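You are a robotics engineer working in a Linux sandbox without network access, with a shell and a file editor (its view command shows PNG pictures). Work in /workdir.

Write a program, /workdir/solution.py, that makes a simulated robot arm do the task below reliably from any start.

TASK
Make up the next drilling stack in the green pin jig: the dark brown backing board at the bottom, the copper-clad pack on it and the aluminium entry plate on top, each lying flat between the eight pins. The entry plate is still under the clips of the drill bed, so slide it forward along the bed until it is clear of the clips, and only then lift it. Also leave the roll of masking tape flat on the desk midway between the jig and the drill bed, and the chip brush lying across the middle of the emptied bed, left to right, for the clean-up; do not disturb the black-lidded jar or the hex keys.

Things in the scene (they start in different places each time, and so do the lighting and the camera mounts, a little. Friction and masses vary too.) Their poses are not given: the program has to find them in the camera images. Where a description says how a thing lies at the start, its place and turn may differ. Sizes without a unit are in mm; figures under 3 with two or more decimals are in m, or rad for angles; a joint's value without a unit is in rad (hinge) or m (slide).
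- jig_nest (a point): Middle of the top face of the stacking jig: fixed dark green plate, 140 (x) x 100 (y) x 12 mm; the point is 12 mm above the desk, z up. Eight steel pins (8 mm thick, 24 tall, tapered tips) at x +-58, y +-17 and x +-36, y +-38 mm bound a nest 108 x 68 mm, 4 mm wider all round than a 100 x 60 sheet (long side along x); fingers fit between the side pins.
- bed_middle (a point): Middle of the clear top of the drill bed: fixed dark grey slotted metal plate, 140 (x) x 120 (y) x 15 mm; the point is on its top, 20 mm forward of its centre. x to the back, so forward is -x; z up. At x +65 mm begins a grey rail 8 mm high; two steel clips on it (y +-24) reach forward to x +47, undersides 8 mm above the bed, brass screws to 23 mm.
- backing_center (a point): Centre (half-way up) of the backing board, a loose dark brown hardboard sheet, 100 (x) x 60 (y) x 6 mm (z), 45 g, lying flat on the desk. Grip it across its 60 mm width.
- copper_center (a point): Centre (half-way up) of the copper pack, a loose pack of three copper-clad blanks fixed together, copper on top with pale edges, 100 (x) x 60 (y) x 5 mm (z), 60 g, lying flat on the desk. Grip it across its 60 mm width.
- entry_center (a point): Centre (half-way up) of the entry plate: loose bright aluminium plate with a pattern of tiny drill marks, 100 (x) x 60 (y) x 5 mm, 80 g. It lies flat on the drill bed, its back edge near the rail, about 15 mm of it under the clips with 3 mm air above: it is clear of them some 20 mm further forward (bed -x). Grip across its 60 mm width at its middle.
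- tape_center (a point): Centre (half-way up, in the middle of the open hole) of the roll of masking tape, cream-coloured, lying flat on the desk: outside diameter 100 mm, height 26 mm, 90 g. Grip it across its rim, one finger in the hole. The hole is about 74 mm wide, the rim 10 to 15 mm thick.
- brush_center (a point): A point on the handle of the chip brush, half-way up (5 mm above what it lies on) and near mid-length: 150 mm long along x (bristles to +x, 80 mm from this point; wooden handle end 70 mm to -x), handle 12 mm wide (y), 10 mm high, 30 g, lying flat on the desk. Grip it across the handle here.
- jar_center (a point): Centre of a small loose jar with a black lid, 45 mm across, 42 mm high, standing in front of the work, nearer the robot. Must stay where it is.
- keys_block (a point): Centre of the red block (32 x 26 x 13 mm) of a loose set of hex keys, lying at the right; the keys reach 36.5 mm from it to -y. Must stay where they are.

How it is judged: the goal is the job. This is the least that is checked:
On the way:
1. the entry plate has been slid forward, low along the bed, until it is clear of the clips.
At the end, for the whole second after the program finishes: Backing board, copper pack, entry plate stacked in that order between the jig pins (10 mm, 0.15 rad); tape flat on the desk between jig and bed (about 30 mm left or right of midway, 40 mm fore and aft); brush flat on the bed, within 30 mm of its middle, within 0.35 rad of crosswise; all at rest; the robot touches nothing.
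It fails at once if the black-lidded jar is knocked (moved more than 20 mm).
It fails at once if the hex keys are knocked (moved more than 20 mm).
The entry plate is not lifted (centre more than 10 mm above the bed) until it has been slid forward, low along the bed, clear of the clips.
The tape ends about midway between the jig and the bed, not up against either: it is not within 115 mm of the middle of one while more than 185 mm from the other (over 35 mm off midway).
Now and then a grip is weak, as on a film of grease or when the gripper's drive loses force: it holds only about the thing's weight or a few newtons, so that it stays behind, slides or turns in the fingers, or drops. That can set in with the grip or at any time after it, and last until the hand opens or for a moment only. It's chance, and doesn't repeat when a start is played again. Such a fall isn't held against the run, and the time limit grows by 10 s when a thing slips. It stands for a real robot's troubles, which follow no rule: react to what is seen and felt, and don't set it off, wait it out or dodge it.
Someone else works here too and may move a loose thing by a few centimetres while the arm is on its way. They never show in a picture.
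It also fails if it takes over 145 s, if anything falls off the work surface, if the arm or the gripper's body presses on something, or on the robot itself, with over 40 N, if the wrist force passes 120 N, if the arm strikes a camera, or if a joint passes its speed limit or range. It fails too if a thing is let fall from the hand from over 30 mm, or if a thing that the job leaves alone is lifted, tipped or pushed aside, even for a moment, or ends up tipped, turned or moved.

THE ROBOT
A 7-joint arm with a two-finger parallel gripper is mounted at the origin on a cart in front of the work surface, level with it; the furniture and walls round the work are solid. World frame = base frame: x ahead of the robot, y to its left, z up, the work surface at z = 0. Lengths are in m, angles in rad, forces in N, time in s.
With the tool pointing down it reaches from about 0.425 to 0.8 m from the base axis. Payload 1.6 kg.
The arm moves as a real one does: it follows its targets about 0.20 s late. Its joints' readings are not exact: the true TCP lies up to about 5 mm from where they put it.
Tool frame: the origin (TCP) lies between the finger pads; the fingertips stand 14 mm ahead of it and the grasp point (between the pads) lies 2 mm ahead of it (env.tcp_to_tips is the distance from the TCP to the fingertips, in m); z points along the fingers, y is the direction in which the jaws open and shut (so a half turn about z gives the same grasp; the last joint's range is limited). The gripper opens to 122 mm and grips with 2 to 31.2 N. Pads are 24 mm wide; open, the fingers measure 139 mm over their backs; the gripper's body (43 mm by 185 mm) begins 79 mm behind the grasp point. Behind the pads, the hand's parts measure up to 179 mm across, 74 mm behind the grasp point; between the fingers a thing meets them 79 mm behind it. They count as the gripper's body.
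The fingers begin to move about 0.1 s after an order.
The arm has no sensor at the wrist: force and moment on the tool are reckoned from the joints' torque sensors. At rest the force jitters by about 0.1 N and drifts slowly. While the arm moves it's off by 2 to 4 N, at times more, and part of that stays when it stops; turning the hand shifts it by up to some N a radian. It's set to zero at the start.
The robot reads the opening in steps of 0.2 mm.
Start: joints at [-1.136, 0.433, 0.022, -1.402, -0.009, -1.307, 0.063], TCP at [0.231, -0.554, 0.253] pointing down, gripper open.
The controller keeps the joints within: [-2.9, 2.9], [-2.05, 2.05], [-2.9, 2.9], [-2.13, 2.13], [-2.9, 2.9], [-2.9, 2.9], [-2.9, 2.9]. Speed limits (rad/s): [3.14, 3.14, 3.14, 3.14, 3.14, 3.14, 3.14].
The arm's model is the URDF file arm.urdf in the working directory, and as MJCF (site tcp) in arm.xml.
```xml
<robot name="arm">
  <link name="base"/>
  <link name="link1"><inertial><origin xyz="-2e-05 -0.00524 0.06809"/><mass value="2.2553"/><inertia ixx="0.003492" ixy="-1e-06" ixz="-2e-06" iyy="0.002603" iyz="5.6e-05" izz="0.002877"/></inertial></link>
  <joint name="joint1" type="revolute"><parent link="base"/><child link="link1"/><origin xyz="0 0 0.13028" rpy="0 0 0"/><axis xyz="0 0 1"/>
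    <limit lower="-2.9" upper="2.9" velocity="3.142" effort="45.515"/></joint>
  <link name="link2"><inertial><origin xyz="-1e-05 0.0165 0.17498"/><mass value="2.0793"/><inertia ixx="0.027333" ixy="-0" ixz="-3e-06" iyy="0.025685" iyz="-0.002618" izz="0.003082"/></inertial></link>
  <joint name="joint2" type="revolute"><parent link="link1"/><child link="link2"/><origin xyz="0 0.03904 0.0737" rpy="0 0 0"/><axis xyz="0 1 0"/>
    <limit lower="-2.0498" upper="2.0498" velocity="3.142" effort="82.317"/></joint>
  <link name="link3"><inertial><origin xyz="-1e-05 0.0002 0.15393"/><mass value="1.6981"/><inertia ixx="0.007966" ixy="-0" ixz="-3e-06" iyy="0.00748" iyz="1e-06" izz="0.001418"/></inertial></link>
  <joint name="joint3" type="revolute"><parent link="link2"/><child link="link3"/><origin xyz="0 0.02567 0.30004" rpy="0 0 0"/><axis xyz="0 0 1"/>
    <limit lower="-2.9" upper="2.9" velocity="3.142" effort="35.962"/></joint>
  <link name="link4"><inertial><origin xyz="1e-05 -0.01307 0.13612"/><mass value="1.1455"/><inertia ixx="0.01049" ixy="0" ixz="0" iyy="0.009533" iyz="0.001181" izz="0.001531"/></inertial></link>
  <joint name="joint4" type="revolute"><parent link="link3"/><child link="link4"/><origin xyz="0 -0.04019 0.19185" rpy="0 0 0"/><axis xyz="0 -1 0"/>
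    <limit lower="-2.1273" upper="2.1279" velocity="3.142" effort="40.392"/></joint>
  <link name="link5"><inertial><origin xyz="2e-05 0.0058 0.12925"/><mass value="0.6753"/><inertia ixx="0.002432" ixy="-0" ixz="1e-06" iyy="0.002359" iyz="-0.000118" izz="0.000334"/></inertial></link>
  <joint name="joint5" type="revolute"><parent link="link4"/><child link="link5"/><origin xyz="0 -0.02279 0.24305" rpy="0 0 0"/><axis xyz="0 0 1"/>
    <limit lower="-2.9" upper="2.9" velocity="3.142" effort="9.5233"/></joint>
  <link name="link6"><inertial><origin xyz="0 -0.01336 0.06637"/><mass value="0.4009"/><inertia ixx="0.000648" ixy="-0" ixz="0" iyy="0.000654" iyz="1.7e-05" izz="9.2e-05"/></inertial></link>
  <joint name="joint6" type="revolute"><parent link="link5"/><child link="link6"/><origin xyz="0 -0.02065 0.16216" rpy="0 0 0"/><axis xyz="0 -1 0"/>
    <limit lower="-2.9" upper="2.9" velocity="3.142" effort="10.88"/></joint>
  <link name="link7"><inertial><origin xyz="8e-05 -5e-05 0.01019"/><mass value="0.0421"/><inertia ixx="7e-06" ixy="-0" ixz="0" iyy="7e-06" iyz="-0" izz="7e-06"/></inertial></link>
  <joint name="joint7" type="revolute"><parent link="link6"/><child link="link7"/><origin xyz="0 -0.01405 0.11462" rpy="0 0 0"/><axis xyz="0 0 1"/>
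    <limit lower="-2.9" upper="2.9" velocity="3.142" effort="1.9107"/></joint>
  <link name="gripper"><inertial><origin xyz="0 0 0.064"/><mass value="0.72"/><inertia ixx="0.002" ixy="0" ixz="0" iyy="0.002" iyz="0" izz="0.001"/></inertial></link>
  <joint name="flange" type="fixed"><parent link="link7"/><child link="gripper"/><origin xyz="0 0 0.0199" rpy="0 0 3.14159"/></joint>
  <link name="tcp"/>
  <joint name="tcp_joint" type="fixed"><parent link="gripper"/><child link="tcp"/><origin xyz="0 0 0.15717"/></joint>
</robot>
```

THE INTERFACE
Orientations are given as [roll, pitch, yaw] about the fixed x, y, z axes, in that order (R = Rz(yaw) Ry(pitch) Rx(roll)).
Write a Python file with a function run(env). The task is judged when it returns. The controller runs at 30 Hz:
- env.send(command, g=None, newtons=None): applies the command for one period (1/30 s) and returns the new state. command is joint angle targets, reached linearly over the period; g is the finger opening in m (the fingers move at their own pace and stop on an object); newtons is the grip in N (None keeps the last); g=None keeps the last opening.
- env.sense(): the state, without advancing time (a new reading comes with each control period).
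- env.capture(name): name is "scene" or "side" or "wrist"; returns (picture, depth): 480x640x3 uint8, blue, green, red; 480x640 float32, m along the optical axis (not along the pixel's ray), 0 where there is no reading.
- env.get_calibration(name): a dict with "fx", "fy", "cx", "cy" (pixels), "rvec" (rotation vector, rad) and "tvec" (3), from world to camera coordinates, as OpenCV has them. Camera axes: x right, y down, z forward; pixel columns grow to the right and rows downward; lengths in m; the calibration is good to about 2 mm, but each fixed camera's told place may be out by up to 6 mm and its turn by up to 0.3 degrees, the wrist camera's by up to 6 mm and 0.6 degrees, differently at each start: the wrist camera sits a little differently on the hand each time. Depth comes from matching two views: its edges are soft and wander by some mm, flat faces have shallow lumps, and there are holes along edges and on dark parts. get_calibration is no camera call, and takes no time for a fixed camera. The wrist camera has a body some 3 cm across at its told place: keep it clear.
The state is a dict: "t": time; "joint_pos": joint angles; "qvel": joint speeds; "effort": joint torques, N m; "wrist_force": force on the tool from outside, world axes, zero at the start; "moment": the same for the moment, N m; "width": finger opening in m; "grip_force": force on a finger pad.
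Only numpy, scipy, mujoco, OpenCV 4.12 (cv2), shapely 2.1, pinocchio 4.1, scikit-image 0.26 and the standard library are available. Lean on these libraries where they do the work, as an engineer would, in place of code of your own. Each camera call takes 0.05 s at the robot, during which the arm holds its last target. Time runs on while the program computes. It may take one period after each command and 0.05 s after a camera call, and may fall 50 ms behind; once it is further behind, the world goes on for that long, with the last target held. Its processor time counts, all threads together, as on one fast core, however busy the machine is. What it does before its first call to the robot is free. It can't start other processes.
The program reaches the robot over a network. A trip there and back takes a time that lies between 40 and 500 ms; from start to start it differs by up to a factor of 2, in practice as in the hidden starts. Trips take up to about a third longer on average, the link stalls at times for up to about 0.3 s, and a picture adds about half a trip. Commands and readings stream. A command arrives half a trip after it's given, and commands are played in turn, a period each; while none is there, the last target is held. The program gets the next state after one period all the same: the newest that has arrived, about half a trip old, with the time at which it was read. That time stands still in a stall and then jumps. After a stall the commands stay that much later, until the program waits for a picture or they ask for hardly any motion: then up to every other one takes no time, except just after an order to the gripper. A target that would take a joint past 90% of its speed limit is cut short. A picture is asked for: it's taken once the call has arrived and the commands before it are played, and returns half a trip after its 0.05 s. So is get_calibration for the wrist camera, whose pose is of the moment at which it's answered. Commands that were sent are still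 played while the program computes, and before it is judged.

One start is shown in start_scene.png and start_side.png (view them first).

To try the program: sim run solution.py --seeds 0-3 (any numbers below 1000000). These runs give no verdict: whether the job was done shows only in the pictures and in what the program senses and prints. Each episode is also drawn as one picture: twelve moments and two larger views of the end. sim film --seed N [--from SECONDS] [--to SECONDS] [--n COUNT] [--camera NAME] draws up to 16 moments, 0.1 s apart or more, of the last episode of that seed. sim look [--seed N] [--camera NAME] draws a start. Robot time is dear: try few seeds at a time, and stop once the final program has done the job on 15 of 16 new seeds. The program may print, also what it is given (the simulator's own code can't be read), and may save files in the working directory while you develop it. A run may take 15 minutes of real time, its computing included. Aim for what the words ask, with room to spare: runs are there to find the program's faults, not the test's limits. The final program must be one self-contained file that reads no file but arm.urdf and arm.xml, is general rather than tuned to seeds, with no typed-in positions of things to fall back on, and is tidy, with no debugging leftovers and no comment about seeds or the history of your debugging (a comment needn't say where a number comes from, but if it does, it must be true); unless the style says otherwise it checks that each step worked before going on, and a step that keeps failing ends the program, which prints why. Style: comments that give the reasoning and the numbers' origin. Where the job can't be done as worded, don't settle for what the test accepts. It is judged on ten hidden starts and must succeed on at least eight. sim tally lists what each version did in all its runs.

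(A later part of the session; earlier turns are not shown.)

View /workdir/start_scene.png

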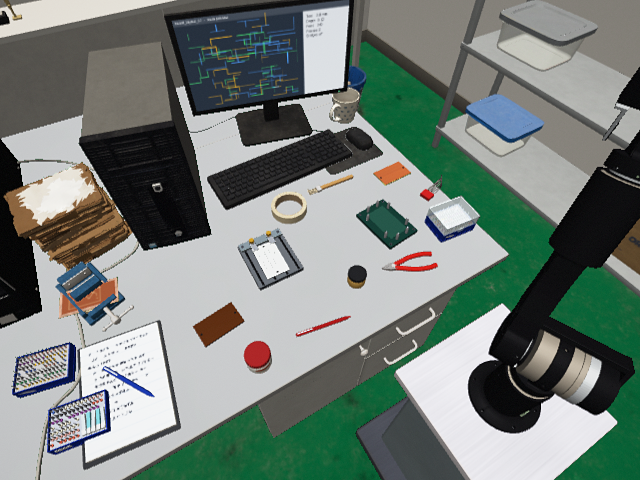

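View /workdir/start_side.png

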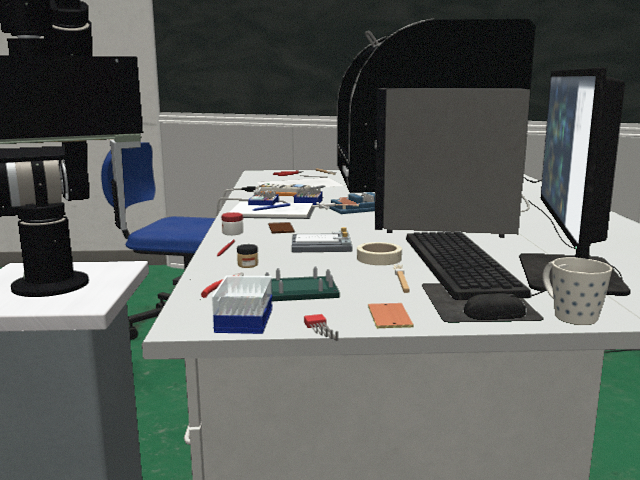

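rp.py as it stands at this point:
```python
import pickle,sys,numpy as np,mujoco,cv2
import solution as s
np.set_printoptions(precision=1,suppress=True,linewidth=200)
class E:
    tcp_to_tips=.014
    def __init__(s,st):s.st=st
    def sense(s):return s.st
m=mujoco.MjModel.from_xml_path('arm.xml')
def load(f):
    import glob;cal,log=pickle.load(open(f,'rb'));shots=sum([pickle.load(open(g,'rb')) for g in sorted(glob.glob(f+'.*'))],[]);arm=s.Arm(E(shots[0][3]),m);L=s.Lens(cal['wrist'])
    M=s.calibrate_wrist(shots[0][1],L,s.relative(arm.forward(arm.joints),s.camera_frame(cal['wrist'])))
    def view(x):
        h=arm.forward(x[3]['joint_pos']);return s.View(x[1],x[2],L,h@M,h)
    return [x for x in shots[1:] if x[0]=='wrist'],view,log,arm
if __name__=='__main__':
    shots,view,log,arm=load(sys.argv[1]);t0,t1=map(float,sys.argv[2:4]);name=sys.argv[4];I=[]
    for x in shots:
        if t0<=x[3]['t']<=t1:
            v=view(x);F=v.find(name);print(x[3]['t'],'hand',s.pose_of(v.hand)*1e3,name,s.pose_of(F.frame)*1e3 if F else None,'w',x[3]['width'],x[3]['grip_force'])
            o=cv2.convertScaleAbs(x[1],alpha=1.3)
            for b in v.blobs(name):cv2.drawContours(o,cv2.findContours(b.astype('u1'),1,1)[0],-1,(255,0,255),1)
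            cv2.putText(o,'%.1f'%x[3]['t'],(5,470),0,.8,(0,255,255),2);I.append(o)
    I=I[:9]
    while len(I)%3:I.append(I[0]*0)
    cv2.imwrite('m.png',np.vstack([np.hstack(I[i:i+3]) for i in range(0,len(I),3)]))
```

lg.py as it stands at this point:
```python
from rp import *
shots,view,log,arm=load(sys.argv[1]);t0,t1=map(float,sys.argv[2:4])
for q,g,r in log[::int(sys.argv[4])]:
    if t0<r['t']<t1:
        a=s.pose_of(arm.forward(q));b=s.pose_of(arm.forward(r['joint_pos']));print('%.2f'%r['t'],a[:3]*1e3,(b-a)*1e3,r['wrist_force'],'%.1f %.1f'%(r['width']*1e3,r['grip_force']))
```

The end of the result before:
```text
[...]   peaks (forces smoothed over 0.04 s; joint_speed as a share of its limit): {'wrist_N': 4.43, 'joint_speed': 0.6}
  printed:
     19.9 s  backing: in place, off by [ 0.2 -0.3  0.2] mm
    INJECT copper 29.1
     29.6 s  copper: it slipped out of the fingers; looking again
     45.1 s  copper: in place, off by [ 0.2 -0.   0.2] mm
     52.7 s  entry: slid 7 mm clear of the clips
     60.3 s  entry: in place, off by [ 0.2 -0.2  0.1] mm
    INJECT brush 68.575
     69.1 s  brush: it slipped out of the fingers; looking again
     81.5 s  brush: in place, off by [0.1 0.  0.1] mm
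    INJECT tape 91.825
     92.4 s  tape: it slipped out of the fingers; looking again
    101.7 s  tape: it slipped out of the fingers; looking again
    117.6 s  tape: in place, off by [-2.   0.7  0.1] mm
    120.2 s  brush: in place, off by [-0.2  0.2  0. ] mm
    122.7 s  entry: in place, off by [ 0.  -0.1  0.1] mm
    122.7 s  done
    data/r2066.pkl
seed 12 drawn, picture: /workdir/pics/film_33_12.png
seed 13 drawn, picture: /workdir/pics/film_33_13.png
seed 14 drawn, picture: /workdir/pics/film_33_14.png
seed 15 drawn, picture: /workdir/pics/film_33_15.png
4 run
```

```bash
cd /workdir; python rp.py data/r2068.pkl 32 60 copper; cp m.png m2.png; python rp.py data/r2067.pkl 77 125 brush; python lg.py data/r2068.pkl 37.5 40 3;  python lg.py data/r2066.pkl 50.3 52.8 3
```

View /workdir/m2.png

View /workdir/m.png

View /workdir/pics/film_33_14.png

```text
35.425 hand [530.  234.3 100.5  20.    6.    6.8] copper [562.7 161.5   5.2 -98.9  -1.   -0.3] w 0.121923 0.0
37.475 hand [554.4 163.6  60.4 -97.2   6.1   7.8] copper [562.6 161.3   5.3 -97.9   0.2  -0.3] w 0.121923 0.0
42.3083 hand [554.4 162.4  60.4 -97.9   6.8   7.3] copper [562.5 161.5   5.2 -97.3  -0.1   0.1] w 0.121923 0.0
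47.1833 hand [554.3 162.6  60.3 -97.1   6.7   7.3] copper [562.5 161.4   5.3 -97.6  -0.1  -0.6] w 0.121923 0.0
52.5333 hand [554.4 162.3  60.2 -98.1   6.3   7.5] copper [562.6 161.3   5.3 -98.   -0.    1.2] w 0.121923 0.0
57.2667 hand [554.3 162.8  60.5 -97.    6.9   7.2] copper [562.5 161.4   5.2 -97.5  -0.5   1.1] w 0.121923 0.0
80.65 hand [604.9  73.9 124.6   2.3   2.1  -0.7] brush None w 0.121923 0.0
82.225 hand [654.  124.8 105.9   0.6   2.4  -0.5] brush None w 0.121923 0.0
86.0583 hand [662.6  81.7   5.6   0.4   2.1  -0.5] brush None w 0.043947 0.0
92.2333 hand [495.4  74.8 105.9  -1.9   2.6  -1.8] brush [ 514.9  -34.8   25.  1522.3   -0.8   -0. ] w 0.121923 0.0
95.1167 hand [ 501.8   30.9   32.4   16.6 -113.  -291.4] brush [ 515.4  -34.6   25.1 1523.8   -0.9   -0. ] w 0.043947 0.0
101.85 hand [495.2  76.3 105.6   1.    2.6  -1.4] brush [491.7 -34.4  25.  896.5  -0.3   0. ] w 0.121923 0.0
104.5667 hand [  522.3   -26.7   105.  -1432.5     2.5    -5.6] brush [492.2 -34.6  25.2 900.3  -0.1  -0. ] w 0.121923 0.0
106.3667 hand [  497.3   -28.2   105.3 -2241.5     1.8    -5.8] brush [491.8 -34.7  25.1 901.6   1.3   0. ] w 0.121923 0.0
109.1083 hand [  491.8   -34.5    17.1 -2239.8     1.6    -6.5] brush [492.3 -34.9  25.1 899.5   0.9  -0. ] w 0.037962 0.0
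113.0833 hand [  490.9   -28.4   124.1 -2240.5     0.9    -7.3] brush [483.9 -33.5  25.  892.1   0.7   0. ] w 0.121923 0.0
115.9583 hand [  483.8   -33.6    17.2 -2250.      1.8    -6.5] brush [484.3 -34.   25.1 892.    0.3   0. ] w 0.037962 0.0
123.5083 hand [  517.6   -32.6   104.5 -1499.7     2.9    -5.3] brush [ 519.5  -42.2   29.7 1639.5  -80.     0. ] w 0.121923 0.0
37.61 [561.  161.5  63. ] [-6.4  1.8  0.4  0.8 -0.2  0.3] [ 1.5 -1.2  0.4] 121.9 0.0
37.70 [562.6 161.3  62.9] [-8.2  1.9  0.2  0.6  0.7 -0.3] [ 1.5 -1.4  0.4] 116.5 0.0
37.81 [562.6 161.3  62.9] [-9.5  1.3 -1.9  1.8 10.  -4.4] [ 0.1 -0.9 -0.1] 97.5 0.0
37.91 [562.6 161.3  62.9] [-5.7  1.5 -1.7  2.7  6.7 -2.8] [ 1.6 -1.5 -0.8] 78.1 0.0
38.01 [562.6 161.3  62.9] [-1.6  1.5 -0.9  1.6 -0.1  0.3] [ 1.8 -0.5  0.3] 68.4 0.0
38.10 [562.6 161.3  62.9] [-1.2  0.7 -0.7  0.9  0.8 -0.1] [ 1.2 -1.   0.3] 67.2 0.0
38.20 [562.6 161.3  62.9] [-0.6  0.4 -0.3  0.2  0.3  0.1] [ 1.2 -1.  -0.5] 67.0 0.0
38.31 [562.6 161.3  62.9] [-0.3  0.1 -0.2 -0.3  0.2  0.2] [ 1.6 -1.  -1. ] 67.0 0.0
38.41 [562.6 161.3  62.4] [-0.1 -0.   0.4 -0.5  0.1  0.2] [ 1.4 -1.1 -1.2] 67.0 0.0
38.51 [562.6 161.3  60.8] [-0.  -0.1  2.  -0.4 -0.   0.1] [ 1.6 -0.9 -0.9] 67.0 0.0
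38.60 [562.6 161.3  57.5] [-0.  -0.2  5.2 -0.4  0.2 -0.1] [ 1.8 -1.  -1. ] 67.0 0.0
38.70 [562.6 161.3  52.5] [ 0.1 -0.1  9.5 -0.4  0.5 -0.1] [ 2.1 -1.1 -0.3] 67.0 0.0
38.81 [562.6 161.3  46.1] [ 1.3  0.3 14.1 -0.1 -1.9  0.9] [ 2.5 -1.1  0.4] 67.0 0.0
38.90 [562.6 161.3  38.6] [ 2.9  0.8 18.9  0.1 -4.9  2.2] [ 1.5 -1.6  1.1] 67.0 0.0
39.00 [562.6 161.3  30.8] [ 2.4  0.7 21.2  0.2 -4.1  1.9] [ 2.8 -2.2  1.9] 67.0 0.0
39.11 [562.6 161.3  23.1] [ 1.4  0.3 21.1  0.7 -2.1  1. ] [ 2.4 -1.3  1.4] 67.0 0.0
39.21 [562.6 161.3  16.3] [ 0.8  0.1 20.3  1.1 -1.1  0.5] [ 0.5 -1.8  2.4] 67.0 0.0
39.31 [562.6 161.3  10.8] [ 0.4  0.  18.   0.4 -0.4  0.2] [ 2.2 -1.6  1.6] 67.0 0.0
39.37 [562.6 161.3   6.9] [ 0.3 -0.  17.6  0.3 -0.1  0.1] [ 2.9 -0.8  1.1] 67.0 0.0
39.37 [562.6 161.3   4.8] [ 0.3 -0.  19.7  0.3 -0.1  0.1] [ 2.9 -0.8  1.1] 67.0 0.0
39.61 [562.6 161.3   4. ] [ 1.7 -0.7 10.3  6.4 -2.9 -0.1] [-0.5 -3.7 22.7] 67.0 12.6
39.71 [563.2 161.    7.8] [ 1.5 -1.   6.5  3.7 -2.3  0.7] [-1.1 -2.5 16.3] 67.0 8.5
39.81 [564.2 160.6  14.1] [ 0.6 -0.5  0.2  1.8 -0.6  0.3] [-3.6 -2.1 18.3] 67.0 8.6
39.91 [564.3 160.5  14.8] [ 0.6 -0.5 -0.6  3.1 -0.9 -0. ] [-4.8 -3.3 24.8] 67.0 12.6
50.32 [525.6 274.9  20. ] [-0.   0.1 -1.   0.5 -0.   0. ] [-1.6 -0.9  2.2] 60.0 2.1
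50.42 [525.6 274.9  20. ] [-0.   0.1 -1.   0.9 -0.   0. ] [-1.7 -1.1  2.3] 60.0 1.6
50.50 [525.6 274.9  20. ] [-0.   0.1 -1.   0.9 -0.   0. ] [-1.6 -1.   2.2] 60.0 1.6
50.62 [524.8 274.9  20. ] [ 0.8  0.  -1.   0.7 -0.  -0. ] [-1.7 -1.   2.2] 60.0 1.6
50.72 [520.8 275.2  20. ] [ 4.6 -0.3 -1.   0.4  0.4 -0.3] [-2.  -0.9  1.8] 60.0 1.6
50.81 [513.9 275.7  20. ] [11.5 -0.8 -1.   0.   0.4 -0.3] [-1.8 -0.9  1.7] 60.0 1.6
50.92 [506.5 276.2  20. ] [16.4 -2.2 -2.2 -1.7  3.3 -2.8] [-1.8 -0.4  2.7] 60.0 1.2
51.02 [501.3 276.6  20. ] [18.7 -3.2 -2.4 -2.  -0.  -1.3] [0.4 0.6 4.1] 59.5 29.5
51.12 [499.7 276.7  20. ] [13.2 -4.  -2.4  0.9  2.4 -3. ] [-5.2 -1.8 10.7] 59.5 31.9
51.22 [499.6 276.7  20. ] [ 5.5 -2.6 -2.4  1.3  4.6 -3.3] [-2.2 -0.9  2.2] 59.5 28.8
51.32 [499.6 276.7  20. ] [ 0.5 -1.3 -2.2  2.5  5.2 -5.1] [-1.4 -1.1  0.4] 59.5 28.0
51.41 [499.6 276.7  20. ] [-2.1  1.1 -1.8  9.4  5.2 -3.6] [-2.5  0.   0.1] 59.5 28.0
51.51 [499.6 276.7  20. ] [-2.9  3.2 -1.1 11.1  3.4 -2.1] [-2.4 -0.2 -0. ] 59.5 28.0
51.61 [499.6 276.7  20. ] [-1.4  1.5 -0.5  6.2  1.3 -0.9] [-3.8  0.4  0.1] 59.5 28.0
51.72 [499.6 276.7  20. ] [-0.2 -0.3 -0.3  2.   0.4 -1. ] [-4.1 -0.3  0.3] 59.5 28.0
51.81 [499.6 276.7  20. ] [ 0.4 -1.2 -0.1 -1.   0.3 -0.5] [-3.8  1.1  0.2] 59.5 28.0
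51.92 [499.6 276.7  20. ] [ 0.6 -1.4 -0.1 -1.9  0.1 -0.5] [-3.3  0.8  0.6] 59.5 28.0
52.02 [499.6 276.7  20. ] [ 0.6 -1.4 -0.  -2.   0.  -0.5] [-2.9  0.9  0.6] 59.5 28.0
52.12 [499.6 276.7  20. ] [ 0.6 -1.4 -0.  -2.2  0.1 -0.4] [-2.9  0.9  0.7] 59.5 28.0
52.20 [499.6 276.7  20. ] [ 0.6 -1.4 -0.  -2.4  0.  -0.5] [-3.1  0.9  0.4] 59.5 28.0
52.32 [499.6 276.7  20. ] [ 0.6 -1.3 -0.  -2.4 -0.2 -0.2] [-3.2  1.4  0.3] 59.5 28.0
52.42 [499.6 276.7  20. ] [ 0.7 -1.4 -0.  -2.6 -0.2 -0.3] [-3.3  1.3  0.3] 59.5 28.0
52.52 [499.6 276.7  20. ] [ 0.6 -1.3 -0.  -2.4 -0.1 -0.2] [-3.7  1.6  0.6] 59.5 28.0
52.79 [499.6 276.7  20.6] [ 0.4 -0.9 -0.6 -1.9  0.1  0.1] [-2.9  1.   0.1] 59.5 28.0
```

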